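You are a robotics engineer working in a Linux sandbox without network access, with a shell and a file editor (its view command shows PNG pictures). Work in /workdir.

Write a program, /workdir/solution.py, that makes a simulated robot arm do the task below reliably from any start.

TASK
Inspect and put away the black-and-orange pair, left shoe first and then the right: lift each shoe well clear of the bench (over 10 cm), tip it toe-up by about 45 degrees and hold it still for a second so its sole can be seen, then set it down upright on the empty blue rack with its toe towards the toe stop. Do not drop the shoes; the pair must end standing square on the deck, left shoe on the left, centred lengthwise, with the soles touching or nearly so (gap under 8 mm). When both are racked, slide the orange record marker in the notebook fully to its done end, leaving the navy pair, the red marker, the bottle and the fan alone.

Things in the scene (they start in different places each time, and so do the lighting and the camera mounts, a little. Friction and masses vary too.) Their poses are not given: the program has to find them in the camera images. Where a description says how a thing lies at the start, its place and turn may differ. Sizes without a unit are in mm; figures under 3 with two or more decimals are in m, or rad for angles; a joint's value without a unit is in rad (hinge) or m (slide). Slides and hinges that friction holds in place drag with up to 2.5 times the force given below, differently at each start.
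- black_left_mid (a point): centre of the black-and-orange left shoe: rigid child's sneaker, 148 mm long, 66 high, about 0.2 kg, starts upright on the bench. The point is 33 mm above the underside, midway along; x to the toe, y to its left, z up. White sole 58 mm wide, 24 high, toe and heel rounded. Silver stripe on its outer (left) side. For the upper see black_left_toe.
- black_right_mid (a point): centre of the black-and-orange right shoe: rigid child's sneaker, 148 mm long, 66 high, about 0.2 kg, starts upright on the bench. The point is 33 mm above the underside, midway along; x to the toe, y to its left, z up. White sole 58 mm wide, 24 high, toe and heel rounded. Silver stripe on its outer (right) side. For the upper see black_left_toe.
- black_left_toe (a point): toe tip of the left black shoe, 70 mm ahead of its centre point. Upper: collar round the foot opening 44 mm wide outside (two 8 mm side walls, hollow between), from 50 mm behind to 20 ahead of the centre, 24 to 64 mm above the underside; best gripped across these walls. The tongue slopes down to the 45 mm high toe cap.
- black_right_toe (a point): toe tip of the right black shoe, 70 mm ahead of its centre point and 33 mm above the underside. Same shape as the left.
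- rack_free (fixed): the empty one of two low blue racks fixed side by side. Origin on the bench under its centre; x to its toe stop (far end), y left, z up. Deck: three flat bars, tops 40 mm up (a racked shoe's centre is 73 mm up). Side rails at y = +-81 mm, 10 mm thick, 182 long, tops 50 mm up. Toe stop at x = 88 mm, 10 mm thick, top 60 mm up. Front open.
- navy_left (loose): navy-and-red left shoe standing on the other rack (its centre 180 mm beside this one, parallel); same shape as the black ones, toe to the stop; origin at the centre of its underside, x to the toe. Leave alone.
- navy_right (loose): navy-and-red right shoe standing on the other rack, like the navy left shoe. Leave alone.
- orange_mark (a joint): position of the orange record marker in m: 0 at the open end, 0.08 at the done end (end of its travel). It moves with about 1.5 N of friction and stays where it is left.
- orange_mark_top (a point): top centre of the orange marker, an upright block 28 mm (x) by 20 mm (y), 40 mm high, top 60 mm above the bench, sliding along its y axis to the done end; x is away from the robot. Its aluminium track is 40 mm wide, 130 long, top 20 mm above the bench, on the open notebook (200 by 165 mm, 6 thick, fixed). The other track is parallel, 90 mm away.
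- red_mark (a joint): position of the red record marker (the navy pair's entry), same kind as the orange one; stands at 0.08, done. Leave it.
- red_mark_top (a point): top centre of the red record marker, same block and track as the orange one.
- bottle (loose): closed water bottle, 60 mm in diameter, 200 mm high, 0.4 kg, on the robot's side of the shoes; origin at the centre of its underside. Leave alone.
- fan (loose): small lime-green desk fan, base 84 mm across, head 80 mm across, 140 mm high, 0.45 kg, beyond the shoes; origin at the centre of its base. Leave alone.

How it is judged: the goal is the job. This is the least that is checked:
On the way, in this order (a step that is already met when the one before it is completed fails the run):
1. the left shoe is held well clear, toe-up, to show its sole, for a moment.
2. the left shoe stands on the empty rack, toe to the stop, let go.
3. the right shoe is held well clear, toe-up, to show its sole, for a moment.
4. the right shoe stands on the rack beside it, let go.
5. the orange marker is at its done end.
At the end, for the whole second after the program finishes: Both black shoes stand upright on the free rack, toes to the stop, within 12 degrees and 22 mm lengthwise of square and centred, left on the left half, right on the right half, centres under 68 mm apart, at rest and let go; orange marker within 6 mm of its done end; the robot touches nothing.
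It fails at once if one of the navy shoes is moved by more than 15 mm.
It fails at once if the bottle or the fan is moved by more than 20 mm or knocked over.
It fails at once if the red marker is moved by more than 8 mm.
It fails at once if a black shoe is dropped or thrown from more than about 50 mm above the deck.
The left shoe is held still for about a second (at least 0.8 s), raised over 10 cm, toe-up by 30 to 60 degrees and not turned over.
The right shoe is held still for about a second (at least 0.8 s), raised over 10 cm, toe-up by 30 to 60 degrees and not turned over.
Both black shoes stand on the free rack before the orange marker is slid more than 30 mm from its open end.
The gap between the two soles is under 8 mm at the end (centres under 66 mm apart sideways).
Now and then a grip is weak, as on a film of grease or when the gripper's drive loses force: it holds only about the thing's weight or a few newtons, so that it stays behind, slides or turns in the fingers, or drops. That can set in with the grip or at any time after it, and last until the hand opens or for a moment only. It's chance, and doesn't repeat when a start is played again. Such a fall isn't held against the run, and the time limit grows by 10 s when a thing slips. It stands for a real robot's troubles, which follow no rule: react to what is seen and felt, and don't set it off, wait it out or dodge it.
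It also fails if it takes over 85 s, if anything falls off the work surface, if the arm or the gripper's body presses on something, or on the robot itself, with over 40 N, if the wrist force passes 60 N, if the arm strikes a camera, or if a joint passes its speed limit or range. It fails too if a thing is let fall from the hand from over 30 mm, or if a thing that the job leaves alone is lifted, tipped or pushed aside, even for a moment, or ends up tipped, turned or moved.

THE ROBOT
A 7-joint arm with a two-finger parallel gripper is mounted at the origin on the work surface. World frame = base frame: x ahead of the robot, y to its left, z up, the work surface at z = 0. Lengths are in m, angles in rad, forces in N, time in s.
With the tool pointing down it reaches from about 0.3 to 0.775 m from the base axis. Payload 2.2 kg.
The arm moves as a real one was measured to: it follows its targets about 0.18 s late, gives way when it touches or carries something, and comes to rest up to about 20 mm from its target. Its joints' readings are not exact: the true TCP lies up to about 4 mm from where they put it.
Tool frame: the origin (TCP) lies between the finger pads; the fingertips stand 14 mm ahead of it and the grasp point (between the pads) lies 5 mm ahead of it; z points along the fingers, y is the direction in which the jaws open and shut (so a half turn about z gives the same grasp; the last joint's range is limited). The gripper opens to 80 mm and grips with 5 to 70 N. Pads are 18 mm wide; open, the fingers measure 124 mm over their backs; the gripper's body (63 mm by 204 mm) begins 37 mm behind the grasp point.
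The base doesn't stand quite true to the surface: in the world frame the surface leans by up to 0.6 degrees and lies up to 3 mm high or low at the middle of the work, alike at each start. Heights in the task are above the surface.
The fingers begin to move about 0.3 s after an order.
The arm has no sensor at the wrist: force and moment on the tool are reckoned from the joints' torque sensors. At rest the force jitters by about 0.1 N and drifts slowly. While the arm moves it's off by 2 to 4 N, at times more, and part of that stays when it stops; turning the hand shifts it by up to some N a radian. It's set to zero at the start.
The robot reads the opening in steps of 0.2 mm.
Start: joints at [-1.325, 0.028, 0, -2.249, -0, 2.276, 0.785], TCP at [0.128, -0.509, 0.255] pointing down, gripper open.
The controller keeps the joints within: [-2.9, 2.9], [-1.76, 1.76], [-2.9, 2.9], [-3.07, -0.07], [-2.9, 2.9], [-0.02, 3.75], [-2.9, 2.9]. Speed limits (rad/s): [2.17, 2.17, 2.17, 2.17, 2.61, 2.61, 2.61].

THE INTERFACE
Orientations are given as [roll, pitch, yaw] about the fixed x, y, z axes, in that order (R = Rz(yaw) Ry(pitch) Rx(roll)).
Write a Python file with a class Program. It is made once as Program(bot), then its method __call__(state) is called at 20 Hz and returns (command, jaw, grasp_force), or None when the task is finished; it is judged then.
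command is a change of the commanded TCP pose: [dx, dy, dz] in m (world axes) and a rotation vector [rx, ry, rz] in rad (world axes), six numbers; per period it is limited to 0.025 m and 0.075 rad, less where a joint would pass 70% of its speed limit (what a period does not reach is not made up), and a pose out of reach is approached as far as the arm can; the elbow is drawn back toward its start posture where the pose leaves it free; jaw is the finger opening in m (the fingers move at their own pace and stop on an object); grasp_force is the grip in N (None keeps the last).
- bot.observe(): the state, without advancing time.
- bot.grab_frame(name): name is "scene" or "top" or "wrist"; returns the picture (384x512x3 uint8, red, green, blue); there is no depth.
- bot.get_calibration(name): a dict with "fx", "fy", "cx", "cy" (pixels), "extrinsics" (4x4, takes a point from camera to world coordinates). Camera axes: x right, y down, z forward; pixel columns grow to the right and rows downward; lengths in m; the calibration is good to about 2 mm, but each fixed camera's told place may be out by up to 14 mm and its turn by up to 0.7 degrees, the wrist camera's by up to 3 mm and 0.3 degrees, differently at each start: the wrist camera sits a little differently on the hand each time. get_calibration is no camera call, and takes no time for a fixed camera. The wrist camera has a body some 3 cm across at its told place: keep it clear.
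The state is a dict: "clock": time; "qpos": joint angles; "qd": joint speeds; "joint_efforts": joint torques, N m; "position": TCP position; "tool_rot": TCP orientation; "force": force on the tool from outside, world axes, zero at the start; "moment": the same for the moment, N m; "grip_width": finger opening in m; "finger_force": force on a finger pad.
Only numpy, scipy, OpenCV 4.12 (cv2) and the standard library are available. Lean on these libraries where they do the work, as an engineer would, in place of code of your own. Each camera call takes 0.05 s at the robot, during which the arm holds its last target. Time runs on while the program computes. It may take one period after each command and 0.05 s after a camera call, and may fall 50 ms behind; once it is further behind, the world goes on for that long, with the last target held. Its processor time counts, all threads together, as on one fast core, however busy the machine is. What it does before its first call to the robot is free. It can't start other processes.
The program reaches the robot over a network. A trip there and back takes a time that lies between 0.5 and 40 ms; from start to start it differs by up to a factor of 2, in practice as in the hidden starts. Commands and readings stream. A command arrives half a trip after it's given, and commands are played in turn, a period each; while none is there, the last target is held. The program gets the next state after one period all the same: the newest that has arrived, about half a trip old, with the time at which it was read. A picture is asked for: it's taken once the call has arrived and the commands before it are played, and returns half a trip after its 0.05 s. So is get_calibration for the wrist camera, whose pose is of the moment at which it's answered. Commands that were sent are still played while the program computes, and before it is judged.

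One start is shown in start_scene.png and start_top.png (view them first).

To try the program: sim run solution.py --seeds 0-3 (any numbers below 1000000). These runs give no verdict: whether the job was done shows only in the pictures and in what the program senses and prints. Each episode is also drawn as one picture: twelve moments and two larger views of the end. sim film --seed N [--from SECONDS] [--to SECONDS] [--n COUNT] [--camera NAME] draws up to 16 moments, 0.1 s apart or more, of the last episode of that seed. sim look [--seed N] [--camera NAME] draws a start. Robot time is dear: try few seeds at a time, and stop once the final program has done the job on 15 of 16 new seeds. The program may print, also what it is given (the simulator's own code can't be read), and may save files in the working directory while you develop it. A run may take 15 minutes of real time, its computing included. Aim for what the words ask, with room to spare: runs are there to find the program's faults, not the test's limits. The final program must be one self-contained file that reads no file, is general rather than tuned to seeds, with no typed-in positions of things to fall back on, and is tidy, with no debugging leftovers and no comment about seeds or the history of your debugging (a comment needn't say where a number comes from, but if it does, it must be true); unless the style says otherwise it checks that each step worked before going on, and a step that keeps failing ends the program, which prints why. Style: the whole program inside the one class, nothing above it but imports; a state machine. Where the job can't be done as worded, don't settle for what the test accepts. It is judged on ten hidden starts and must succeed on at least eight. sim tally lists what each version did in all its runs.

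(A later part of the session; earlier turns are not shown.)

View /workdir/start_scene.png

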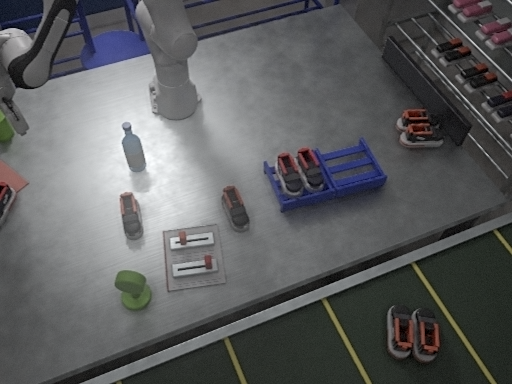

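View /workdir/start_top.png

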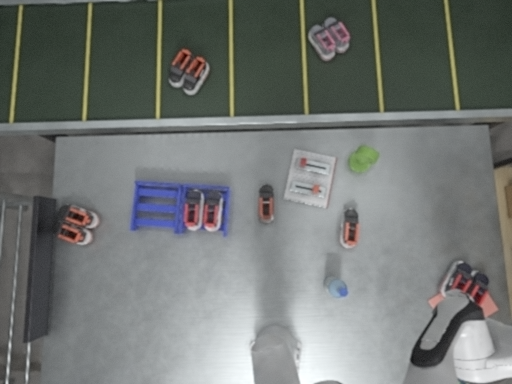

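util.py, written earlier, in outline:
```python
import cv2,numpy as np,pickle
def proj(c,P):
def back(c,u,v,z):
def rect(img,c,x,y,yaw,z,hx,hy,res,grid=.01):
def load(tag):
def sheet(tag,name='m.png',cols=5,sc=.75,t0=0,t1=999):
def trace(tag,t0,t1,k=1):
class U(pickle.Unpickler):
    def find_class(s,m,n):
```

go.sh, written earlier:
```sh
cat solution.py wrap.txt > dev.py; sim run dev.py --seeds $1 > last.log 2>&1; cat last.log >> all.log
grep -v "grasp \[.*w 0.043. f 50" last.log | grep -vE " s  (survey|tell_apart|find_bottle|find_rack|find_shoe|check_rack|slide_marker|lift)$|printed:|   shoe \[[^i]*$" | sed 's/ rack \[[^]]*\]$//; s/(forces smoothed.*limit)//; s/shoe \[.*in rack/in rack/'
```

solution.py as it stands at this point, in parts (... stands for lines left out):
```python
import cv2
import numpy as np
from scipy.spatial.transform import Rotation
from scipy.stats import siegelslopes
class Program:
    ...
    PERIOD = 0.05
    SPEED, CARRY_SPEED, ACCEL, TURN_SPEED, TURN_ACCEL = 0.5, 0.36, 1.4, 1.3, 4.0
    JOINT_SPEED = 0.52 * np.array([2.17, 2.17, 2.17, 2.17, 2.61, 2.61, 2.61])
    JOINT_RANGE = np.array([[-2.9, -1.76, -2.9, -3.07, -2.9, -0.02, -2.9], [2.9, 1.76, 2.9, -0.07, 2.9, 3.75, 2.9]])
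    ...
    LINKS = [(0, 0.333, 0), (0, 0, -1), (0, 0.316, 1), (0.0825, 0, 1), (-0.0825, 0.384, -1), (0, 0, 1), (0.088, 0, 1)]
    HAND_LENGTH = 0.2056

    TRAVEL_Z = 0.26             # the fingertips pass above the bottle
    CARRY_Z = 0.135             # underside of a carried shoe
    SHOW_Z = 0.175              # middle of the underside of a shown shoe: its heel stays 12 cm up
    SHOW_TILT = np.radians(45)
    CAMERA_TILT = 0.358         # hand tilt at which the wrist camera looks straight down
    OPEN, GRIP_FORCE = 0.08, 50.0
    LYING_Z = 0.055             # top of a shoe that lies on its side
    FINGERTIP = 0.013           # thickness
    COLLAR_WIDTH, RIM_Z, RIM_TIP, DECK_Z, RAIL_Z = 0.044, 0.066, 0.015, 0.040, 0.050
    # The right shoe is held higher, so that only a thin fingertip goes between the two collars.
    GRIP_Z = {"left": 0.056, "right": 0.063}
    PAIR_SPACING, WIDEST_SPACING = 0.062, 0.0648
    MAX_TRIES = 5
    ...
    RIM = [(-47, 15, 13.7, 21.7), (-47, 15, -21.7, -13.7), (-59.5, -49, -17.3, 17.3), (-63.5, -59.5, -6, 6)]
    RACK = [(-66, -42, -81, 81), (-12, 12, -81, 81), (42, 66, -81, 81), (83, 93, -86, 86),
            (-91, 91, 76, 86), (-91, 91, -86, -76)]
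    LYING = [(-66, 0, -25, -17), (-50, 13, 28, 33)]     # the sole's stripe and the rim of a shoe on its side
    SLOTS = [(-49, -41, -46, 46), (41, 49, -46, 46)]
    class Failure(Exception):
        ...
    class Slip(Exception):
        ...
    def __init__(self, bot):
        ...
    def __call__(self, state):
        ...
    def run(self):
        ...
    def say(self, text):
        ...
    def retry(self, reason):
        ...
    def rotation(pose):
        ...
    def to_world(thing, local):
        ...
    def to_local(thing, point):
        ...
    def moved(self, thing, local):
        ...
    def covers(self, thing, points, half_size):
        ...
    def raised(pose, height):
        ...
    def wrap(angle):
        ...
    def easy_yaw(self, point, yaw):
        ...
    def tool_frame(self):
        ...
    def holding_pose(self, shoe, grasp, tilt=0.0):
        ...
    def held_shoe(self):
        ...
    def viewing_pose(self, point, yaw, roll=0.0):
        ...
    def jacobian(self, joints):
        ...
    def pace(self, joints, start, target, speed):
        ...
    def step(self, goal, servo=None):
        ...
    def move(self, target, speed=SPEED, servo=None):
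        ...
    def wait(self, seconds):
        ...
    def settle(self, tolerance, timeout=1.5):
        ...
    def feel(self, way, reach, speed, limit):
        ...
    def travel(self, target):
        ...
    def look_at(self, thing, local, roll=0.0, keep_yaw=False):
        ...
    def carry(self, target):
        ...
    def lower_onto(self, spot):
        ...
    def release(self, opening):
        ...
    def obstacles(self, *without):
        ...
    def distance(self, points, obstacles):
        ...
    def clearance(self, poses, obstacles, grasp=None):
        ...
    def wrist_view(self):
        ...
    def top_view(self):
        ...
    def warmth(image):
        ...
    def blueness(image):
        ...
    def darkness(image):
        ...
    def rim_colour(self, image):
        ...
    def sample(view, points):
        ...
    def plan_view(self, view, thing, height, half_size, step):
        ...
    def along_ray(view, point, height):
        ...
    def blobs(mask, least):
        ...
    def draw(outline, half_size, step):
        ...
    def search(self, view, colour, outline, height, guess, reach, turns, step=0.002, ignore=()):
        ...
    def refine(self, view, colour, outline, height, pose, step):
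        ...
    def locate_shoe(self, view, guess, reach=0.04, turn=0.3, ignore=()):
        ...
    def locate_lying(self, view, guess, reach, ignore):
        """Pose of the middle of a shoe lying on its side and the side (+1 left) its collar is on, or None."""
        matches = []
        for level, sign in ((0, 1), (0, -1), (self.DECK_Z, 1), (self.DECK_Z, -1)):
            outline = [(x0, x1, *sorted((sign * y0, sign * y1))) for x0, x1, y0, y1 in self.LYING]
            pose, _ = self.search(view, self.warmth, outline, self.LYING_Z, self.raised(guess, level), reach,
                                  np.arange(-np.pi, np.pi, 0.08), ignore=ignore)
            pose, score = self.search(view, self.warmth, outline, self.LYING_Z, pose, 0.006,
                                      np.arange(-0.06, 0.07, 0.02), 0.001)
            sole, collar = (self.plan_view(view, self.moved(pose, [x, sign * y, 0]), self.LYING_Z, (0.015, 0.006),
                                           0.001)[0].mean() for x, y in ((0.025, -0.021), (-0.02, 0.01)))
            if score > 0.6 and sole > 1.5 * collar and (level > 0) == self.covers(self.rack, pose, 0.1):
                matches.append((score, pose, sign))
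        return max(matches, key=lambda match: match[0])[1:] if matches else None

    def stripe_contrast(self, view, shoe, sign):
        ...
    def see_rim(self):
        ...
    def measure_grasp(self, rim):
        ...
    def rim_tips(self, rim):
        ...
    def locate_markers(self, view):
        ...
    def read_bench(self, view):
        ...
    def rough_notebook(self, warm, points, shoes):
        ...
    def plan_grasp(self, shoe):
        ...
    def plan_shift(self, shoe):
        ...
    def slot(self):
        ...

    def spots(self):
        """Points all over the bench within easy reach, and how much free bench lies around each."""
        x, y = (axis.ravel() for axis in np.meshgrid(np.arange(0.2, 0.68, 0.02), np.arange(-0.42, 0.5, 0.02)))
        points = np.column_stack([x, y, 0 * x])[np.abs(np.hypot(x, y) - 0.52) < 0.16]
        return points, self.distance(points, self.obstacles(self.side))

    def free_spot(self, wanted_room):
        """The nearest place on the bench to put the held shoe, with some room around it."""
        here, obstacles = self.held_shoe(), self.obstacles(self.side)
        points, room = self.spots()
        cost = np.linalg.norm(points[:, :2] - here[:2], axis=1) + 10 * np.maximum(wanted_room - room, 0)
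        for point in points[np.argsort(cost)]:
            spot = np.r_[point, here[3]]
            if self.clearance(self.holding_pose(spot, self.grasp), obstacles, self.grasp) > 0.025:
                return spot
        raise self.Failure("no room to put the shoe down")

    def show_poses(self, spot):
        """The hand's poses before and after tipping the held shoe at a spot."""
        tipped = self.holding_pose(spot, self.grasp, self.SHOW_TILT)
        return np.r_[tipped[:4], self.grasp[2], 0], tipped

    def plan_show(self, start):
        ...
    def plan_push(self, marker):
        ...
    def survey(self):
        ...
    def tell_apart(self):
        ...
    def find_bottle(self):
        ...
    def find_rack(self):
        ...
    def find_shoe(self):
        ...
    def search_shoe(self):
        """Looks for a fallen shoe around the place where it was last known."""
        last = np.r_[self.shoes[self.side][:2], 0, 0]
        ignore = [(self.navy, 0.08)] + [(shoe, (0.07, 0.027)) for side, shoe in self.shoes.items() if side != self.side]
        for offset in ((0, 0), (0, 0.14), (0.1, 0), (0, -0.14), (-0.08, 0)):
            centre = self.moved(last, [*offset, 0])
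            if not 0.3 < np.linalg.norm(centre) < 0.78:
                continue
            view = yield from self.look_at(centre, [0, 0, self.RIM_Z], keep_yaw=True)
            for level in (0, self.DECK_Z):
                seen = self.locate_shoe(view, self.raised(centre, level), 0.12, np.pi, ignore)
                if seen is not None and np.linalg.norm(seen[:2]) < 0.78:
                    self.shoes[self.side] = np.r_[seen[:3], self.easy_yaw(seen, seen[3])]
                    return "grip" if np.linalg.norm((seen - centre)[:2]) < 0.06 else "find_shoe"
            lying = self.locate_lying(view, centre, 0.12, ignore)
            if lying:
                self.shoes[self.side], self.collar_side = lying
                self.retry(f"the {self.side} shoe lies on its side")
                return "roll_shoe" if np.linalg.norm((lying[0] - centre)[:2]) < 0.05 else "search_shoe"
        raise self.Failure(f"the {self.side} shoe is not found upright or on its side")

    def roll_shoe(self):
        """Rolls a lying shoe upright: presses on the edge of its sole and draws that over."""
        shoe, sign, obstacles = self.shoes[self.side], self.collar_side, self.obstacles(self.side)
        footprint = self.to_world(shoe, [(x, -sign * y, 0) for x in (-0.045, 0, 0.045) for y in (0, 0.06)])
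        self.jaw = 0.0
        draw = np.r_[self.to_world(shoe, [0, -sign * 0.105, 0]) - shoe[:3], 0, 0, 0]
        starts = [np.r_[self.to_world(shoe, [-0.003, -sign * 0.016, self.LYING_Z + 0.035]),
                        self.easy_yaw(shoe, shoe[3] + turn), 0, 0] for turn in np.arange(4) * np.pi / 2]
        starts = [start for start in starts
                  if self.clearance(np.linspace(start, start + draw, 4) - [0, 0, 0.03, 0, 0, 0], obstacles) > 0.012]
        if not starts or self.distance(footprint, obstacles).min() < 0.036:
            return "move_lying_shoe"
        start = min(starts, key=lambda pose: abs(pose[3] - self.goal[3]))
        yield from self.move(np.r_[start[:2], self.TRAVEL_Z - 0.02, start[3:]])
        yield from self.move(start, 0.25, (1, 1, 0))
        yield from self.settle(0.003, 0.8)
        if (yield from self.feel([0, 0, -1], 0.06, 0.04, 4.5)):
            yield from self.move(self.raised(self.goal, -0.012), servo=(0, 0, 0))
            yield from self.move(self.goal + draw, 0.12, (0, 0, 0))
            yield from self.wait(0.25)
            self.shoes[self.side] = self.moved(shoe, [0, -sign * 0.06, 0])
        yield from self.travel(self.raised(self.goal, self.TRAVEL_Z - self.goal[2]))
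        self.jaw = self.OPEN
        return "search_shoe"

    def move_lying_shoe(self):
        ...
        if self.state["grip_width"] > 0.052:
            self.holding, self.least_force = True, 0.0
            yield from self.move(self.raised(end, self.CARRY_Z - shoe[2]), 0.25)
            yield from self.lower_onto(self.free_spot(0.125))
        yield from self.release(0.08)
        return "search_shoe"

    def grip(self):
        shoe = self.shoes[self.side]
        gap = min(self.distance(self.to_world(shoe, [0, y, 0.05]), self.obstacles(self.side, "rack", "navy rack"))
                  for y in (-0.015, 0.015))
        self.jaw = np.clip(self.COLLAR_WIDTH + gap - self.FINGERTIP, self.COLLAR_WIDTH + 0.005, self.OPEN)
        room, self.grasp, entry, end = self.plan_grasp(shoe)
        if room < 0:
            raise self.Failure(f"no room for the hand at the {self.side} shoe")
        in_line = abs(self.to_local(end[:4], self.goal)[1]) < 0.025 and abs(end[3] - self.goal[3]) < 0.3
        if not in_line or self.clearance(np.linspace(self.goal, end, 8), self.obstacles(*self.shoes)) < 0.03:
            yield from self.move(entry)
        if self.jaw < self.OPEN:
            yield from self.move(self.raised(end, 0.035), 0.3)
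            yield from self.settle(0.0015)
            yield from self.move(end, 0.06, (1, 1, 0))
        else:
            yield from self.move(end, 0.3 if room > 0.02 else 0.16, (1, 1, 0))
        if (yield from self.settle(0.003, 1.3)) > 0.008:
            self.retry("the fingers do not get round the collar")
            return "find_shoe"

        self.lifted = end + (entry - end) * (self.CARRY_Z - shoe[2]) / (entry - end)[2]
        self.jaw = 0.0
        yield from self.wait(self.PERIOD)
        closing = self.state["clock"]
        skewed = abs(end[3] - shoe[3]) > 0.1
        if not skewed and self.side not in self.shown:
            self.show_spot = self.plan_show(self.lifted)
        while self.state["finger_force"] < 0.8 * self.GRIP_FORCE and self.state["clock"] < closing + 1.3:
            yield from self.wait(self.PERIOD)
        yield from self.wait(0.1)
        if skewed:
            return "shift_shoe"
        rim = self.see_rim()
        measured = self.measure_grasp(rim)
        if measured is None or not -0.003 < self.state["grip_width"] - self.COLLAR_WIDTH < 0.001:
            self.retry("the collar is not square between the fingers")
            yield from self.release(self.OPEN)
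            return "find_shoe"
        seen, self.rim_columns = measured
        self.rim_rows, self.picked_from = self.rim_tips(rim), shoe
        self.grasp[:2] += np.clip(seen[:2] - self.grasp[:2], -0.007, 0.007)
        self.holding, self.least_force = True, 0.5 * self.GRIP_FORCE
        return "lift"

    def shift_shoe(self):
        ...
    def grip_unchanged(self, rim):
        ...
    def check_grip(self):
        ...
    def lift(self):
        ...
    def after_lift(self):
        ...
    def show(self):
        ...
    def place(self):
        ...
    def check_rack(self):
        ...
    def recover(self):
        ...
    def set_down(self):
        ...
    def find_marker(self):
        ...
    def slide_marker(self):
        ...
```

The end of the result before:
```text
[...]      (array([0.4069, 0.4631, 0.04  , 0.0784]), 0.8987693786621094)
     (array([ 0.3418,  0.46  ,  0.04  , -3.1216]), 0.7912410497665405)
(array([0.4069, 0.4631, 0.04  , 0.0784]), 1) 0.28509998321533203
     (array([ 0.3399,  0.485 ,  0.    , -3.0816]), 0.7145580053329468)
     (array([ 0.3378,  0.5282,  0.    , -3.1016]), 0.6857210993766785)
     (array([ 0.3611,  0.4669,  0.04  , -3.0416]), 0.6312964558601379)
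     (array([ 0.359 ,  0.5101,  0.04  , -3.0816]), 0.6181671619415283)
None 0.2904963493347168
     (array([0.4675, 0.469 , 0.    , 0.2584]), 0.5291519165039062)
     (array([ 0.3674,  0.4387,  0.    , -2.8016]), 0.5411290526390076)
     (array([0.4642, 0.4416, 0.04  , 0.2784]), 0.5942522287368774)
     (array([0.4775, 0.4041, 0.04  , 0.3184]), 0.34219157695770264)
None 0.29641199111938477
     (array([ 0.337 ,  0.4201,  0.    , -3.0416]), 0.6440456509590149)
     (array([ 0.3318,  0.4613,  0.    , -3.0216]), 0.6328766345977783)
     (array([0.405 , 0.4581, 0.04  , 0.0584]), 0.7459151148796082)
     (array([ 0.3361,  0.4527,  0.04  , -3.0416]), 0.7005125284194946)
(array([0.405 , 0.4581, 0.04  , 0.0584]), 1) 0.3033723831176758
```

```bash
cd /workdir && sed -i 's/if score > 0.6 and sole > 1.5/if score > 0.65 and sole > 1.5/' solution.py && cat solution.py wrap.txt tip.txt > devtip.py; sim run devtip.py --seeds 201 2>&1 | tail -80
```

```text
     18.5 s  search_shoe
     20.2 s     shoe None
     20.2 s     shoe None
     20.2 s     lying (array([0.4211, 0.4539, 0.04  , 0.1184]), 1)
     20.2 s  the left shoe lies on its side
     20.2 s  roll_shoe
     20.2 s  move_lying_shoe
     27.7 s     release at [-0.2344 -0.0099  0.0062] err [0.6288 1.099  0.1276]
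     29.2 s  search_shoe
     30.4 s     shoe None
     30.4 s     shoe None
     30.4 s     lying (array([0.2398, 0.466 , 0.    , 0.0984]), 1)
     30.4 s  the left shoe lies on its side
     30.4 s  roll_shoe
     37.0 s  search_shoe
     38.2 s     shoe None
     38.2 s     shoe None
     38.2 s     lying (array([0.2588, 0.3771, 0.    , 0.1184]), 1)
     38.2 s  the left shoe lies on its side
     38.2 s  roll_shoe
     44.8 s  search_shoe
     45.8 s     shoe None
     45.8 s     shoe None
     45.8 s     lying (array([0.2788, 0.2866, 0.    , 0.0984]), 1)
     45.8 s  the left shoe lies on its side
     45.8 s  roll_shoe
     45.8 s  move_lying_shoe
     52.9 s     release at [-0.2318 -0.1687  0.0061] err [1.1042 2.2934 0.0654]
     54.3 s  search_shoe
     55.1 s     shoe None
     55.1 s     shoe None
     55.1 s     lying (array([0.2391, 0.3003, 0.    , 0.0784]), 1)
     55.1 s  the left shoe lies on its side
     55.1 s  roll_shoe
     61.4 s  search_shoe
     62.3 s     shoe None
     62.3 s     shoe None
     62.3 s     lying (array([0.2597, 0.2116, 0.    , 0.0784]), 1)
     62.3 s  the left shoe lies on its side
     62.3 s  roll_shoe
     68.7 s  search_shoe
     69.6 s     shoe None
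     69.6 s     shoe None
     69.6 s     lying (array([0.2814, 0.1157, 0.    , 0.0784]), 1)
     69.6 s  the left shoe lies on its side
     69.6 s  roll_shoe
     76.2 s  search_shoe
     77.6 s     shoe None
     77.6 s     shoe None
     77.6 s     lying None
     79.2 s     shoe None
     79.2 s     shoe None
     79.2 s     lying (array([0.3041, 0.0179, 0.    , 0.0584]), 1)
     79.2 s  the left shoe lies on its side
     79.2 s  search_shoe
     80.4 s     shoe None
     80.4 s     shoe None
     80.4 s     lying (array([0.3032, 0.013 , 0.    , 0.0384]), 1)
     80.4 s  the left shoe lies on its side
     80.4 s  roll_shoe
     88.8 s  search_shoe
     89.9 s     shoe None
     89.9 s     shoe None
     89.9 s     lying None
     91.4 s     shoe None
     91.4 s     shoe None
     91.4 s     lying None
     93.0 s     shoe None
     93.0 s     shoe None
     93.0 s     lying (array([ 0.2999, -0.0825,  0.    ,  0.2784]), 1)
     93.0 s  the left shoe lies on its side
     93.0 s  search_shoe
     94.4 s     shoe None
     94.4 s     shoe None
     94.4 s     lying (array([ 0.2988, -0.0862,  0.    ,  0.2784]), 1)
     94.4 s  the left shoe lies on its side
     94.4 s  roll_shoe
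     94.4 s  move_lying_shoe
seed 201 drawn, picture: /workdir/pics/film_26_201.png
1 run
```

```bash
cd /workdir && cat > e2.py <<'E'
exec(open('ed.py').read())
between("    def roll_shoe(self):","    def grip(self):",'''    def stand_up_shoe(self):
        """Grips a lying shoe across sole and rim, rolls it past its tipping point on free bench and lets go."""
        shoe, obstacles = self.shoes[self.side], self.obstacles(self.side, "rack", "notebook")
        self.grasp = np.array([0, 0.045, 0])
        ends = [np.r_[self.to_world(shoe, [-0.012, 0, self.grasp[1]]), self.easy_yaw(shoe, shoe[3] + turn), 0, 0]
                for turn in (0, np.pi)]
        ends = [end for end in ends if self.clearance([end, self.raised(end, 0.08)], obstacles) > 0.003]
        if not ends:
            raise self.Failure(f"no room for the hand at the lying {self.side} shoe")
        end = min(ends, key=lambda pose: abs(pose[3] - self.goal[3]))
        yield from self.move(np.r_[end[:2], self.TRAVEL_Z - 0.02, end[3:]])
        yield from self.move(self.raised(end, 0.04), 0.3, (1, 1, 0))
        yield from self.settle(0.002, 1.0)
        yield from self.move(end, 0.08, (1, 1, 0))
        yield from self.wait(0.2)
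        self.jaw = 0.0
        yield from self.wait(0.65)
        if self.state["grip_width"] > self.COLLAR_WIDTH + 0.008:
            self.holding, self.least_force = True, 0.0
            roll = self.RIGHTING_ROLL * self.collar_side * np.sign(np.cos(end[3] - shoe[3]))
            yield from self.move(self.raised(end, 0.06), 0.25)
            spot = self.free_spot(0.1, roll)
            rolled = np.r_[spot[:2], 0.075, spot[3], 0, roll]
            yield from self.carry(self.raised(rolled, self.goal[2] - rolled[2]))
            yield from self.move(rolled, 0.2, (1, 1, 0))
            yield from self.wait(0.2)
            yield from self.feel([0, 0, -1], 0.04, 0.04, 5)
            self.shoes[self.side] = spot
            self.holding, self.jaw = False, self.OPEN
            yield from self.wait(0.45)
            # Drawing back sideways lets the upper finger pull the collar upright.
            back = self.to_world(spot, [0, -0.06 * np.sign(roll), self.goal[2] + 0.02])
            yield from self.move(np.r_[back, self.goal[3:]], 0.12, (0, 0, 0))
        else:
            yield from self.release(self.OPEN)
        return "search_shoe"

''')
rep('return "roll_shoe" if','return "stand_up_shoe" if')
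rep('''    def free_spot(self, wanted_room):
        """The nearest place on the bench to put the held shoe, with some room around it."""''','''    def free_spot(self, wanted_room, roll=0.0):
        """The nearest place on the bench to put the held shoe, with room around it and for a rolled hand."""''')
rep('''            if self.clearance(self.holding_pose(spot, self.grasp), obstacles, self.grasp) > 0.025:
''','''            hand = self.holding_pose(spot, self.grasp) + [0, 0, 0, 0, 0, roll]
            if self.clearance(hand, obstacles, self.grasp) > (0.075 if roll else 0.025):
''')
rep('''    CAMERA_TILT =''','''    RIGHTING_ROLL = 0.73        # any more and the gripper's body nears the bench
    CAMERA_TILT =''')
save()
E
python e2.py; cat solution.py wrap.txt tip.txt > devtip.py; sim run devtip.py --seeds 201 2>&1 | grep -v "shoe None" | tail -80
```

```text
seed 201: ran (89.42 s, 1.55 s of it while the program computed)
  peaks (forces smoothed over 0.04 s; joint_speed as a share of its limit): {'wrist_N': 7.8, 'joint_speed': 0.7}
  printed:
    TAG 19774_518
      0.0 s  survey
      0.0 s  tell_apart
      2.7 s     shoe [ 0.4953 -0.2778 -0.0032  0.2224]
      2.7 s     stripe 1 0.83
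      4.2 s     shoe [ 0.4715 -0.1295 -0.0016 -0.3409]
      4.2 s     stripe 1 2.35
      4.2 s  find_bottle
      4.2 s  find_rack
      6.3 s  find_shoe
      8.6 s     shoe [ 0.4686 -0.1297 -0.0033 -0.3341]
      8.6 s  grip
      8.6 s     plan room 0.035 [-0.008  0.056  0.   ] skew 0.00 jaw 0.080 rack [ 0.4552  0.4679 -0.002  -0.0134]
     11.9 s     measured [-0.0051  0.0563 -0.0204] w 0.0438 f 50
     11.9 s  lift
     18.5 s     TIPPED
     18.5 s  search_shoe
     20.2 s     lying (array([0.4192, 0.4489, 0.04  , 0.0984]), 1)
     20.2 s  the left shoe lies on its side
     20.2 s  stand_up_shoe
     25.1 s  recover
     25.1 s  left shoe: it has left the fingers
     25.2 s  search_shoe
     27.1 s     lying (array([0.4089, 0.45  , 0.04  , 0.3384]), 1)
     27.1 s  the left shoe lies on its side
     27.1 s  stand_up_shoe
     40.6 s  search_shoe
     43.0 s     shoe [ 0.218  -0.389  -0.0053  0.3195]
     43.0 s  grip
     43.0 s     plan room 0.047 [-0.008  0.056  0.   ] skew 0.00 jaw 0.080 rack [ 0.4552  0.4679 -0.002  -0.0134]
     46.3 s     measured [-0.0149  0.0547 -0.0073] w 0.0438 f 50
     46.3 s  lift
     55.1 s     TIPPED
     55.1 s  search_shoe
     56.9 s     lying (array([ 0.4379,  0.6059,  0.    , -0.3216]), 1)
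     56.9 s  the left shoe lies on its side
     56.9 s  stand_up_shoe
     69.1 s  search_shoe
     72.6 s     lying (array([ 0.2364,  0.5049,  0.    , -0.4016]), 1)
     72.6 s  the left shoe lies on its side
     72.6 s  stand_up_shoe
     82.0 s  search_shoe
     84.5 s     shoe [ 0.2182  0.4747 -0.0025 -0.6509]
     84.5 s  grip
     84.5 s     plan room 0.069 [-0.008  0.056  0.   ] skew 0.00 jaw 0.080 rack [ 0.4552  0.4679 -0.002  -0.0134]
     88.1 s     measured [-0.0025  0.0594 -0.024 ] w 0.0438 f 50
     88.1 s  lift
     88.1 s  job done
seed 201 drawn, picture: /workdir/pics/film_27_201.png
1 run
```

```bash
cd /workdir && sim film --seed 201 --from 66 --to 70.5 --n 12; python -c "
from util import *
trace('19774_518',21,25.3,4);print();trace('19774_518',57,71,5)"
```

```text
picture: /workdir/pics/part_1_201.png
21.02 [0.4072 0.448  0.2403] [-0.9  2.2  2.2] [-0.   0.5  0.1] w79.9 f0.0
21.23 [0.4073 0.4477 0.2255] [ 2.9 -8.9 13. ] [-1.5 -0.9  1.7] w79.9 f0.0
21.43 [0.4073 0.4477 0.1756] [ 0.7 -5.  53.4] [-0.5 -0.5  3.3] w79.9 f0.0
21.62 [0.4073 0.4477 0.1316] [-2.9 -0.9 59.3] [-1.5 -1.8  4. ] w79.9 f0.0
21.82 [0.4073 0.4477 0.125 ] [ 0.1  1.6 12.5] [-0.2  0.7  1.1] w79.9 f0.0
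22.02 [0.4073 0.4477 0.125 ] [  0.1   1.5 -10.3] [ 0.2 -0.8  1.3] w79.9 f0.0
22.23 [0.4073 0.4477 0.125 ] [ 1.3  2.9 -6.7] [-0.7 -1.   1.4] w79.9 f0.0
22.43 [0.4073 0.4477 0.125 ] [ 2.1  3.7 -4.2] [-1.1 -1.4  1.1] w79.9 f0.0
22.62 [0.4073 0.4477 0.125 ] [ 2.6  4.2 -2.3] [-1.4 -1.2  0.8] w79.9 f0.0
22.82 [0.4073 0.4477 0.1235] [3.  4.2 1. ] [-1.7 -0.8  0.5] w79.9 f0.0
23.02 [0.4073 0.4477 0.1127] [ 2.   2.3 11.2] [-0.4 -0.3  2. ] w79.9 f0.0
23.23 [0.4073 0.4477 0.0973] [-0.4 -0.7 21.8] [-0.2  1.6  3.1] w79.9 f0.0
23.43 [0.4073 0.4477 0.0865] [-2.5 -3.1 22.1] [-0.6  1.1  2.7] w79.9 f0.0
23.62 [0.4073 0.4477 0.085 ] [-3.1 -4.   9.8] [0.3 0.8 2.7] w79.9 f0.0
23.82 [0.4073 0.4477 0.085 ] [-3.5 -4.7  4.2] [0.1 0.7 2.3] w79.9 f0.0
24.02 [0.4073 0.4477 0.085 ] [-3.4 -4.6  4.3] [-0.2  0.6  2.4] w79.9 f0.0
24.23 [0.4073 0.4477 0.085 ] [-3.3 -4.5  4.3] [-0.3  0.9  2. ] w69.9 f0.2
24.43 [0.4073 0.4477 0.0865] [-3.1 -4.7  2.9] [-0.7  0.2  2.3] w66.5 f49.9
24.62 [0.4073 0.4477 0.115 ] [ -2.8  -4.4 -25.5] [-0.5  0.   0.7] w63.8 f35.8
24.82 [0.4073 0.4477 0.1435] [ -0.   -2.6 -46.1] [-0.4  0.7 -3.5] w63.8 f35.8
25.12 [0.4073 0.4477 0.1517] [  3.8  -0.1 -12.5] [-2.6 -0.5 -0.8] w31.6 f0.0

57.20 [0.3937 0.5534 0.2592] [ 4.5  0.8 -2.6] [-0.6 -0.1  0.4] w79.9 f0.0
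57.45 [0.4062 0.5748 0.2519] [ -8.2 -20.9   4.3] [-0.3 -0.5  0.6] w79.9 f0.0
57.70 [0.4215 0.6011 0.2429] [-19.4 -36.7  11.9] [-0.1 -2.4 -0.2] w79.9 f0.0
57.95 [0.4265 0.6097 0.2387] [ -7.3 -20.9   6.4] [-0.8  0.8  2.1] w79.9 f0.0
58.20 [0.4265 0.6097 0.197 ] [ 3.6 -6.5 35.7] [-0.9  1.2  2.9] w79.9 f0.0
58.45 [0.4265 0.6097 0.128 ] [ 0.5  0.4 68.6] [-0.9  0.   1.2] w79.9 f0.0
58.70 [0.4265 0.6097 0.0863] [ 2.9  3.7 39.5] [-0.1 -0.2  3.6] w79.9 f0.0
58.95 [0.4265 0.6097 0.085 ] [ 1.8  2.  -5.7] [-0.9  0.9  3. ] w79.9 f0.0
59.20 [0.4265 0.6097 0.085 ] [ 2.4  3.5 -4.2] [-0.8  1.2  2.1] w79.9 f0.0
59.45 [0.4265 0.6097 0.085 ] [ 2.7  3.8 -2.7] [-0.8  1.   1.5] w79.9 f0.0
59.70 [0.4265 0.6097 0.085 ] [ 1.7  2.5 -1.5] [-0.4  1.7  1.2] w79.9 f0.0
59.95 [0.4265 0.6097 0.0791] [0.7 1.1 5.8] [-0.1  2.2  0.7] w79.9 f0.0
60.20 [0.4265 0.6097 0.0611] [-0.7 -0.9 19.7] [-0.5  1.   2.5] w79.9 f0.0
60.45 [0.4265 0.6097 0.0465] [-2.6 -3.4 21.1] [-0.4  0.3  2.5] w79.9 f0.0
60.70 [0.4265 0.6097 0.045 ] [-3.9 -4.7  6.1] [-1.   0.3  3.2] w79.9 f0.5
60.95 [0.4265 0.6097 0.045 ] [-4.1 -4.3  4.9] [-1.2 -0.7  2.7] w79.9 f0.1
61.20 [0.4265 0.6097 0.045 ] [-4.  -4.3  5. ] [-0.7  0.3  2.6] w74.5 f0.3
61.45 [0.4265 0.6097 0.0465] [-4.1 -4.3  3.5] [-1.4 -1.6  2.7] w66.7 f49.9
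61.70 [0.4265 0.6097 0.0843] [ -3.8  -4.  -33.9] [-1.5 -1.2 -0.5] w66.7 f49.9
61.95 [0.4265 0.6097 0.1065] [ -0.    0.6 -34.2] [-1.3 -0.  -0.9] w66.7 f49.9
62.20 [0.4265 0.6097 0.1537] [  1.7   2.6 -49.2] [-0.   0.9 -3.5] w66.7 f49.9
62.45 [0.4265 0.6097 0.2358] [  1.8   2.7 -92.9] [-1.   0.8 -3.7] w66.7 f49.9
62.70 [0.4265 0.6097 0.2941] [  1.6   2.6 -64.6] [-0.3  0.1  0.9] w66.7 f49.9
62.95 [0.4178 0.6047 0.3   ] [ 8.6  5.1 -6.8] [-1.2  2.   1.4] w66.7 f49.9
63.20 [0.3778 0.5818 0.3   ] [45.1 25.  -6.1] [-0.3  1.   0.1] w66.7 f49.9
63.45 [0.324 0.551 0.3  ] [ 67.9  42.6 -11. ] [ 2.   2.4 -1. ] w66.7 f49.9
63.70 [0.2591 0.5138 0.3   ] [76.2 53.5 -5.8] [ 0.5  0.8 -1.1] w66.7 f49.9
63.95 [0.2091 0.4852 0.3   ] [58.5 44.7 -4.4] [ 1.7  2.  -1.1] w66.7 f49.9
64.20 [0.2   0.48  0.295] [14.5 15.4  1.1] [0.4 1.  0.6] w66.7 f49.9
64.45 [0.2    0.48   0.2563] [ 5.2  5.1 33.5] [-0.6  1.8  2. ] w66.7 f49.9
64.70 [0.2    0.48   0.2142] [ 6.6  5.3 37.5] [0.2 2.2 0.2] w66.7 f49.9
64.95 [0.2    0.48   0.1746] [ 3.8  0.6 35.3] [-1.4  1.2  1.4] w66.7 f49.9
65.20 [0.2    0.48   0.1471] [ 0.2 -2.5 26.4] [-0.6  2.8 -0. ] w66.7 f49.9
65.45 [0.2    0.48   0.1256] [ 1.1 -3.1 28.8] [-0.1  3.9 -0.2] w66.7 f49.9
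65.70 [0.2   0.48  0.105] [ 7.4 -4.8 31.7] [0.5 2.4 1.5] w66.7 f49.9
65.95 [0.2    0.48   0.0806] [ 3.3 -5.4 31.8] [-1.2  2.6  1.1] w66.7 f49.9
66.20 [0.2   0.48  0.075] [ 1.3 -3.6 22.1] [-0.2  0.8  0.1] w66.7 f49.9
66.45 [0.2   0.48  0.067] [ 1.9  4.6 32.8] [-0.4  1.5 -2.2] w66.7 f49.9
66.70 [0.2   0.48  0.057] [ 5.5  8.1 45.2] [-0.8  1.4 -2.3] w66.7 f49.9
66.95 [0.2   0.48  0.047] [ 7.8  9.4 52.8] [-0.7  2.5 -1. ] w66.7 f49.9
67.20 [0.2   0.48  0.037] [ 8.1 11.2 60.9] [ 0.3  1.5 -0.6] w66.7 f49.9
67.45 [0.2    0.48   0.0566] [ 8.2 12.5 40.5] [ 0.6  1.2 -1.2] w66.7 f49.9
67.70 [0.2   0.48  0.096] [ 9.5 18.2 13.3] [-0.7  1.2 -2.6] w66.7 f49.9
67.95 [0.2    0.48   0.0975] [15.7 27.7 51.2] [1.1 3.7 0.3] w66.7 f49.9
68.20 [0.2    0.48   0.0975] [13.9 24.6 59.2] [1.1 4.4 0.4] w72.2 f0.0
68.45 [0.1962 0.4687 0.1015] [17.4 35.5 54.9] [1.8 4.4 0.7] w79.9 f0.0
68.70 [0.1879 0.4437 0.1102] [22.7 51.9 47.8] [ 1.2  5.1 -1.8] w79.9 f0.0
68.95 [0.1817 0.425  0.1168] [22.1 47.7 50. ] [ 1.6  6.5 -0.4] w79.9 f0.0
69.20 [0.181  0.4231 0.132 ] [16.2 29.  42.6] [0.8 5.9 1. ] w79.9 f0.0
69.45 [0.181  0.4231 0.1722] [12.7 24.   6.3] [ 0.4  4.2 -0.4] w79.9 f0.0
69.70 [0.181  0.4231 0.1947] [12.6 18.1  6.2] [0.2 2.1 0.6] w79.9 f0.0
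69.95 [0.181  0.4231 0.2112] [16.8 14.1  6.1] [-0.   2.3  1.9] w79.9 f0.0
70.20 [0.181  0.4231 0.2246] [13.9 16.2 -4.7] [-0.   2.7  1.3] w79.9 f0.0
70.45 [0.181  0.4231 0.2394] [ 15.3  18.  -12.8] [ 0.5  3.  -0.3] w79.9 f0.0
70.70 [0.181  0.4231 0.2533] [ 15.9  19.9 -12.3] [-0.3  2.4  0.3] w79.9 f0.0
70.95 [0.1804 0.4244 0.26  ] [19.3 18.5 -4. ] [-0.8  3.  -0.7] w79.9 f0.0
```

```bash
cd /workdir && cat > e3.py <<'E'
exec(open('ed.py').read())
between("    def free_spot(self","    def show_poses",'''    def free_spot(self, wanted_room, roll=0.0):
        """The nearest place on the bench to put the held shoe, with some room around it.

        For a rolled hand the shoe is laid along the arm, with room to draw back sideways.
        """
        here, obstacles = self.held_shoe(), self.obstacles(self.side)
        points, room = self.spots()
        cost = np.linalg.norm(points[:, :2] - here[:2], axis=1) + 10 * np.maximum(wanted_room - room, 0)
        for point in points[np.argsort(cost)]:
            spot = np.r_[point, np.arctan2(point[1], point[0]) if roll else here[3]]
            hand = self.holding_pose(spot, self.grasp) + [0, 0, 0, 0, 0, roll]
            if self.clearance([hand, self.drawn_back(hand)], obstacles, self.grasp) > 0.025:
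                return spot
        raise self.Failure("no room to put the shoe down")

    def drawn_back(self, hand):
        """A hand pose moved a little up, and towards the side to which it is rolled."""
        return np.r_[self.to_world(hand, [0, -0.06 * np.sign(hand[5]), 0.02]), hand[3:]]

''')
rep("self.grasp = np.array([0, 0.045, 0])","self.grasp = np.array([0, 0.047, 0])")
between("        if self.state[\"grip_width\"] > self.COLLAR_WIDTH + 0.008:","    def grip(self):",'''        if self.state["grip_width"] < self.COLLAR_WIDTH + 0.008:
            yield from self.release(self.OPEN)
            return "search_shoe"

        self.holding, self.least_force = True, 0.0
        roll = self.RIGHTING_ROLL * self.collar_side * np.sign(np.cos(end[3] - shoe[3]))
        yield from self.move(self.raised(end, self.CARRY_Z - shoe[2]), 0.25)
        spot = self.free_spot(0.1, roll)
        rolled = np.r_[spot[:2], 0.075, spot[3], 0, roll]
        yield from self.carry(self.raised(rolled, self.goal[2] - rolled[2]))
        yield from self.move(rolled, 0.25, (1, 1, 0))
        yield from self.wait(0.2)
        if not (yield from self.feel([0, 0, -1], 0.05, 0.04, 5)):
            raise self.Failure(f"the lying {self.side} shoe does not come down on the bench")
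        self.holding, self.jaw = False, self.OPEN
        yield from self.wait(0.45)
        yield from self.move(self.drawn_back(self.goal), 0.12, (0, 0, 0))     # the upper finger pulls the collar over
        self.shoes[self.side] = spot
        return "search_shoe"

''')
save()
E
python e3.py; cat solution.py wrap.txt tip.txt > devtip.py; sim run devtip.py --seeds 201 2>&1 | grep -v "shoe None" | tail -80
```

```text
seed 201: ran (48.84 s, 1.07 s of it while the program computed)
  peaks (forces smoothed over 0.04 s; joint_speed as a share of its limit): {'wrist_N': 6.17, 'joint_speed': 0.58}
  printed:
    TAG 19969_285
      0.0 s  survey
      0.0 s  tell_apart
      2.8 s     shoe [ 0.4954 -0.2778 -0.0032  0.2225]
      2.8 s     stripe 1 0.85
      4.2 s     shoe [ 0.4715 -0.1295 -0.0015 -0.3407]
      4.2 s     stripe 1 2.27
      4.2 s  find_bottle
      4.2 s  find_rack
      6.3 s  find_shoe
      8.6 s     shoe [ 0.4686 -0.1297 -0.0033 -0.3345]
      8.6 s  grip
      8.6 s     plan room 0.035 [-0.008  0.056  0.   ] skew 0.00 jaw 0.080 rack [ 0.4552  0.4679 -0.002  -0.0135]
     12.0 s     measured [-0.0051  0.0563 -0.0205] w 0.0438 f 50
     12.0 s  lift
     18.5 s     TIPPED
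     18.5 s  search_shoe
     20.2 s     lying (array([0.4231, 0.4499, 0.04  , 0.1184]), 1)
     20.2 s  the left shoe lies on its side
     20.2 s  stand_up_shoe
     30.0 s  search_shoe
     32.3 s     shoe [ 0.4394  0.0906 -0.0022  0.1824]
     32.3 s  grip
     32.3 s     plan room 0.027 [-0.008  0.056  0.   ] skew 0.00 jaw 0.080 rack [ 0.4552  0.4679 -0.002  -0.0135]
     36.0 s     measured [-0.0062  0.055  -0.0106] w 0.0438 f 50
     36.0 s  lift
     42.6 s     TIPPED
     42.6 s  search_shoe
     44.4 s     lying None
     45.9 s     lying None
     47.4 s     lying None
     47.4 s  giving up: the left shoe is not found upright or on its side
seed 201 drawn, picture: /workdir/pics/film_28_201.png
1 run
```

```bash
cd /workdir && python -c "
from util import *
sheet('19969_285',t0=41,cols=3,sc=1)"
```

View /workdir/m.png

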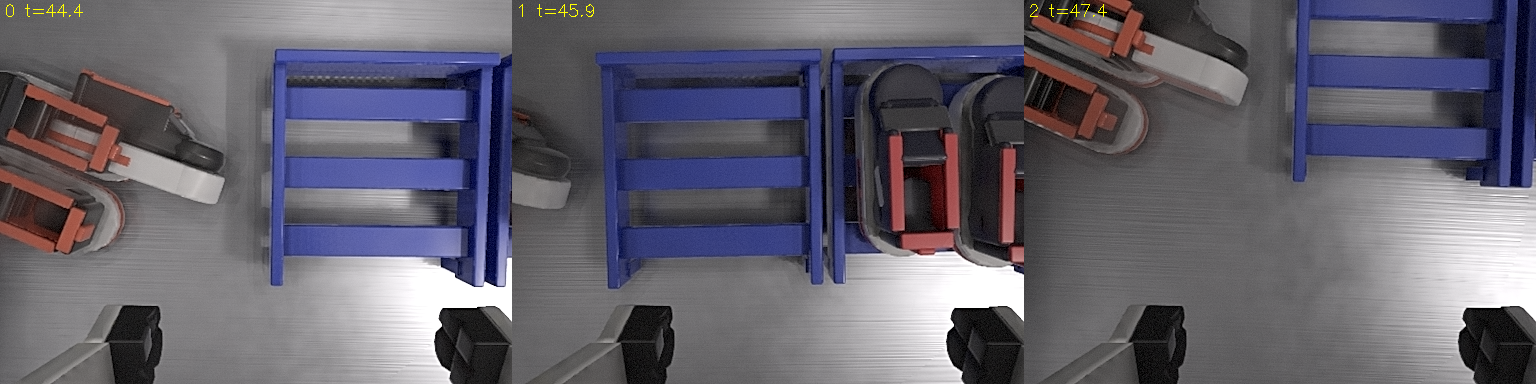

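```bash
cd /workdir && bash go.sh 82,59,80,84,98
```

```text
seed 82: ran (70.06 s, 0.47 s of it while the program computed)
  peaks : {'wrist_N': 12.21, 'joint_speed': 0.53}
    TAG 20084_926
      2.3 s     stripe 1 1.82
      8.6 s  grip
      8.6 s     plan room 0.031 [-0.008  0.056  0.   ] skew 0.00 jaw 0.080
     12.0 s     measured [-0.0082  0.0563 -0.0189] w 0.0438 f 50
     12.9 s  show
     18.8 s  place
     24.4 s     release at [-0.0023  0.0315  0.0384] err [ 0.6461  0.5552 -0.0171]
     27.0 s     in rack [-0.0013  0.0327  0.0385] 0.001
     29.0 s  grip
     29.0 s     plan room 0.002 [-0.016  0.063  0.   ] skew -0.64 jaw 0.075
     35.2 s  shift_shoe
     35.2 s  the right shoe stands too close to something
     36.5 s     release at [-0.2373 -0.3944  0.0004] err [-4.6812 -0.9983  3.3945]
     39.4 s  grip
     39.4 s     plan room 0.025 [-0.016  0.063  0.   ] skew 0.00 jaw 0.080
     42.8 s     measured [-0.0124  0.0616 -0.0326] w 0.0436 f 50
     43.8 s  show
     50.2 s  place
     55.4 s     release at [-0.0027 -0.0302  0.0381] err [ 0.3085  0.2821 -0.0802]
     57.8 s     in rack [-0.0011  0.0326  0.0381] 0.001
     57.8 s     in rack [-0.0028 -0.0284  0.0384] 0.012
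     57.8 s  find_marker
     59.5 s     markers [ 0.0466 -0.0414 -0.0466  0.04  ]
     59.5 s     push (np.float64(0.06116421442065478), array([ 0.6591, -0.1825,  0.052 ,  2.2558,  0.    ,  0.    ]))
     66.6 s  find_marker
     68.8 s     markers [ 0.0465  0.0393 -0.0465  0.04  ]
     68.8 s  job done
seed 59: ran (61.24 s, 0.24 s of it while the program computed)
  peaks : {'wrist_N': 14.76, 'joint_speed': 0.56}
    TAG 20084_758
      2.1 s     stripe 1 2.30
     10.0 s  grip
     10.0 s     plan room 0.030 [-0.008  0.056  0.   ] skew 0.00 jaw 0.080
     13.4 s     measured [-0.0086  0.057  -0.0243] w 0.0438 f 50
     14.3 s  show
     21.7 s  place
     27.6 s     release at [-0.0027  0.0317  0.0379] err [ 0.304   0.6478 -0.0073]
     30.2 s     in rack [0.0004 0.0335 0.039 ] -0.007
     32.6 s  grip
     32.6 s     plan room 0.033 [-0.008  0.063  0.   ] skew 0.00 jaw 0.080
     35.9 s     measured [-0.0066  0.0644 -0.0543] w 0.0436 f 50
     36.9 s  show
     42.1 s  place
     47.6 s     release at [-0.0027 -0.0298  0.0375] err [0.3575 0.5519 0.0437]
     50.0 s     in rack [0.0007 0.034  0.0393] -0.007
     50.0 s     in rack [-0.0011 -0.028   0.0378] -0.005
     50.0 s  find_marker
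     52.2 s     markers [ 0.0468 -0.0408 -0.0468  0.04  ]
     52.2 s     push (np.float64(0.05319760145110254), array([ 0.7242, -0.0869,  0.052 , -0.0153,  0.    ,  0.    ]))
     57.7 s  find_marker
     59.9 s     markers [ 0.0469  0.0395 -0.0469  0.04  ]
     59.9 s  job done
seed 80: ran (61.56 s, 0.27 s of it while the program computed)
  peaks : {'wrist_N': 8.02, 'joint_speed': 0.64}
    TAG 20084_192
      2.2 s     stripe 1 0.99
      4.5 s     stripe 1 2.00
     12.0 s  grip
     12.0 s     plan room 0.043 [-0.008  0.056  0.   ] skew 0.00 jaw 0.080
     15.4 s     measured [-0.0086  0.0556 -0.0131] w 0.0438 f 50
     16.4 s  show
     21.2 s  place
     26.6 s     release at [-0.0012  0.0327  0.0374] err [1.8394 1.7306 0.0341]
     29.1 s     in rack [0.0012 0.0359 0.038 ] 0.003
     32.0 s  grip
     32.0 s     plan room 0.032 [-0.008  0.063  0.   ] skew 0.00 jaw 0.080
     35.3 s     measured [-0.0059  0.0657 -0.0898] w 0.0436 f 50
     36.3 s  show
     42.9 s  place
     48.1 s     release at [-0.002  -0.0288  0.0358] err [ 1.0335  0.4124 -0.035 ]
     50.5 s     in rack [0.0015 0.0359 0.0379] 0.002
     50.5 s     in rack [-0.0006 -0.0259  0.0374] -0.009
     50.5 s  find_marker
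     52.8 s     markers [-0.0464 -0.0385  0.0464  0.04  ]
     52.8 s     push (np.float64(0.036731482830102836), array([ 0.4856, -0.2121,  0.052 , -0.3078, -0.25  ,  0.    ]))
     57.9 s  find_marker
     60.2 s     markers [-0.0468  0.0401  0.0468  0.04  ]
     60.2 s  job done
seed 84: ran (55.38 s, 0.26 s of it while the program computed)
  peaks : {'wrist_N': 13.89, 'joint_speed': 0.55}
    TAG 20084_24
      2.6 s     stripe 1 0.88
      4.0 s     stripe 1 2.19
      6.9 s  grip
      6.9 s     plan room 0.086 [-0.008  0.056  0.   ] skew 0.00 jaw 0.080
     10.2 s     measured [-0.0033  0.055  -0.0134] w 0.0438 f 50
     11.2 s  show
     16.9 s  place
     22.5 s     release at [-0.0011  0.0315  0.0395] err [ 1.8816  0.6331 -0.0084]
     25.0 s     in rack [0.0006 0.0315 0.039 ] 0.001
     26.9 s  grip
     26.9 s     plan room 0.054 [-0.008  0.063  0.   ] skew 0.00 jaw 0.080
     30.2 s     measured [-0.0068  0.0639 -0.057 ] w 0.0436 f 50
     31.2 s  show
     37.2 s     tips [0 4]
     37.2 s  place
     42.4 s     release at [-0.0025 -0.0308  0.0391] err [ 0.5379 -0.279  -0.0417]
     44.9 s     in rack [0.0005 0.0318 0.0385] 0.002
     44.9 s     in rack [-0.0015 -0.0306  0.039 ] -0.008
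     44.9 s  find_marker
     46.5 s     markers [ 0.0468 -0.0278 -0.0468  0.04  ]
     46.5 s     push (np.float64(0.06216416382362938), array([ 0.7334, -0.0832,  0.052 ,  0.0329,  0.    ,  0.    ]))
     51.8 s  find_marker
     54.0 s     markers [ 0.0466  0.04   -0.0466  0.04  ]
     54.0 s  job done
seed 98: ran (61.14 s, 0.51 s of it while the program computed)
  peaks : {'wrist_N': 10.13, 'joint_speed': 0.68}
    TAG 20192_95
      2.8 s     stripe 1 0.92
      5.5 s     stripe 1 2.46
      9.6 s  grip
      9.6 s     plan room 0.045 [-0.008  0.056  0.   ] skew 0.00 jaw 0.080
     12.9 s     measured [-0.002   0.0571 -0.022 ] w 0.0438 f 50
     13.9 s  show
     21.0 s  place
     27.0 s     release at [-0.0027  0.0316  0.0373] err [0.3245 0.5852 0.088 ]
     29.5 s     in rack [0.0008 0.0339 0.038 ] 0.010
     33.0 s  grip
     33.0 s     plan room 0.109 [-0.008  0.063  0.   ] skew 0.00 jaw 0.080
     36.3 s     measured [-0.0097  0.0616 -0.0536] w 0.0438 f 50
     37.2 s  show
     42.4 s  place
     48.3 s     release at [-0.0021 -0.0286  0.036 ] err [1.0305 1.7279 0.0794]
     50.8 s     in rack [0.0013 0.0348 0.0379] 0.009
     50.8 s     in rack [ 0.0008 -0.0267  0.0373] -0.011
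     50.8 s  find_marker
     53.0 s     markers [-0.0475 -0.0363  0.0475  0.04  ]
     53.0 s     push (np.float64(0.06626012739480923), array([ 0.6372, -0.0321,  0.052 ,  0.1134,  0.    ,  0.    ]))
     57.7 s  find_marker
     59.8 s     markers [-0.0472  0.0391  0.0472  0.04  ]
     59.8 s  job done
seed 59 drawn, picture: /workdir/pics/film_33_59.png
seed 80 drawn, picture: /workdir/pics/film_33_80.png
seed 82 drawn, picture: /workdir/pics/film_33_82.png
seed 84 drawn, picture: /workdir/pics/film_33_84.png
seed 98 drawn, picture: /workdir/pics/film_33_98.png
5 run
```

View /workdir/pics/film_33_82.png

```bash
cd /workdir && sim tally | tail -5; grep -h "markers \[" all.log | awk '{print $5,$6}' | tr '\n' ';'; python -c "
from util import *
L=load('20084_24');t=[r for r in L if r[0]=='top'][0];w=[r for r in L if r[0]=='wrist' and 46<r[1]['clock']<47][0]
cv2.imwrite('m.png',np.hstack([rect(r[2],r[3],.69,-.02,0,.06,.12,.12,.0005,0) for r in(t,w)]))"
```

View /workdir/m.png

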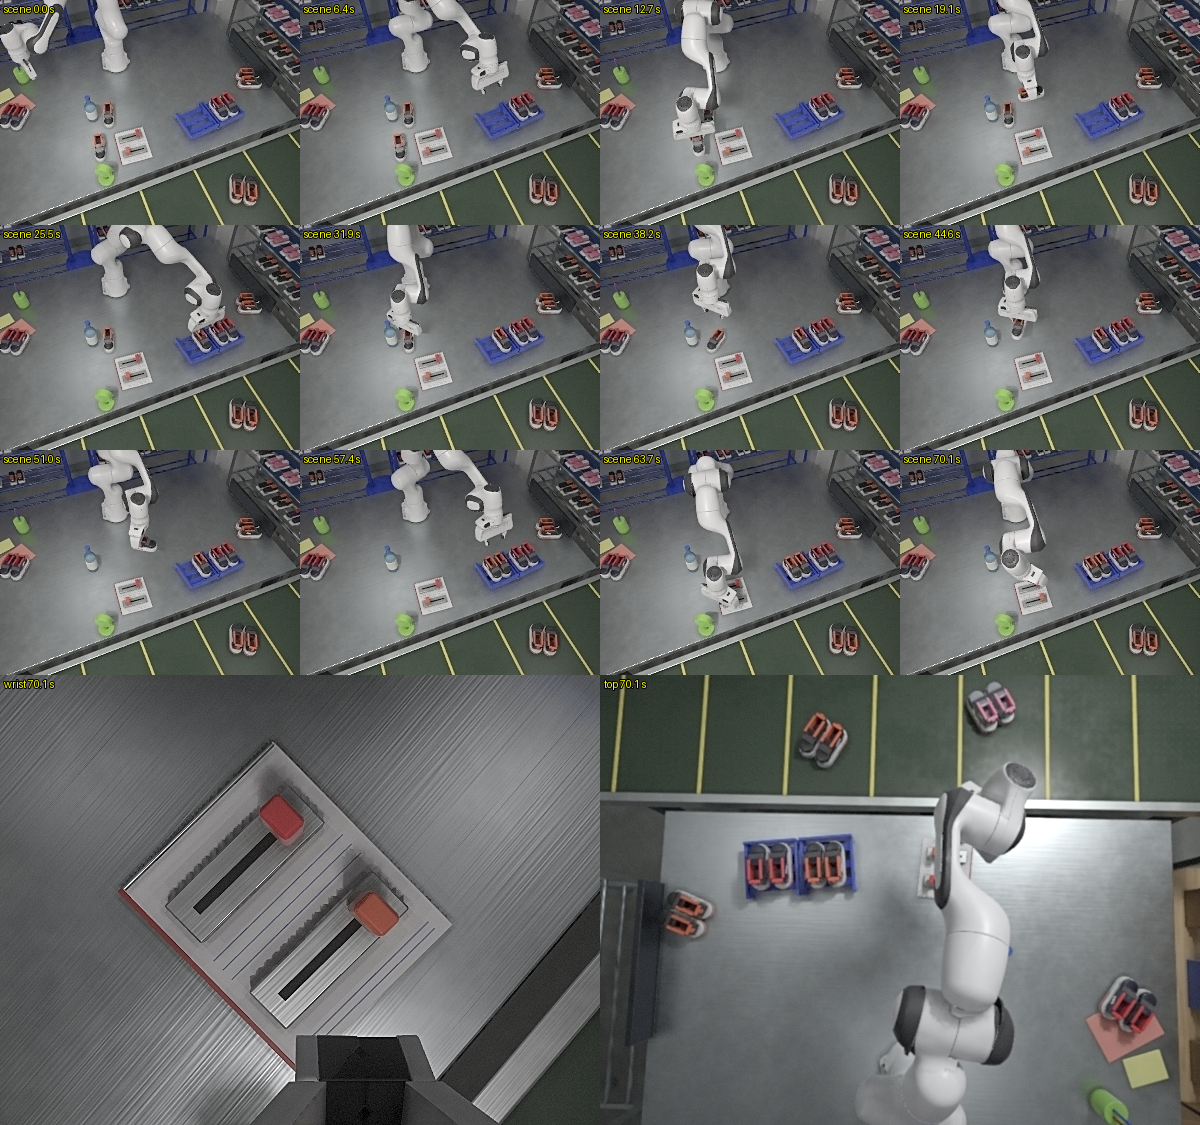

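```text
version 12, devtip.py: 1 runs, on seeds 201; peak wrist force 19 N, highest fall 21 mm, largest shift of a thing to be left alone 2 mm
version 13, devtip.py: 1 runs, on seeds 201; peak wrist force 8 N, highest fall 78 mm, largest shift of a thing to be left alone 2 mm
version 14, devtip.py: 1 runs, on seeds 201; peak wrist force 6 N, highest fall 37 mm, largest shift of a thing to be left alone 2 mm
version 15, dev.py: 5 runs, on seeds 59,80,82,84,98; peak wrist force 15 N, highest fall 0 mm, largest shift of a thing to be left alone 0 mm
The program as it stands hasn't run.
0.0467 -0.0256;0.0469 0.0406;0.0466 -0.0344;0.0466 0.0393;-0.0377 0.0464;0.0396 0.0466;0.0467 -0.0377;0.0467 0.0414;0.0468 -0.0342;0.0469 0.0395;0.0472 -0.03;0.0467 0.0399;0.0466 -0.0414;0.0465 0.0393;0.0468 -0.0408;0.0469 0.0395;-0.0385 0.0464;0.0401 0.0468;0.0468 -0.0278;0.0466 0.04;-0.0363 0.0475;0.0391 0.0472;
```

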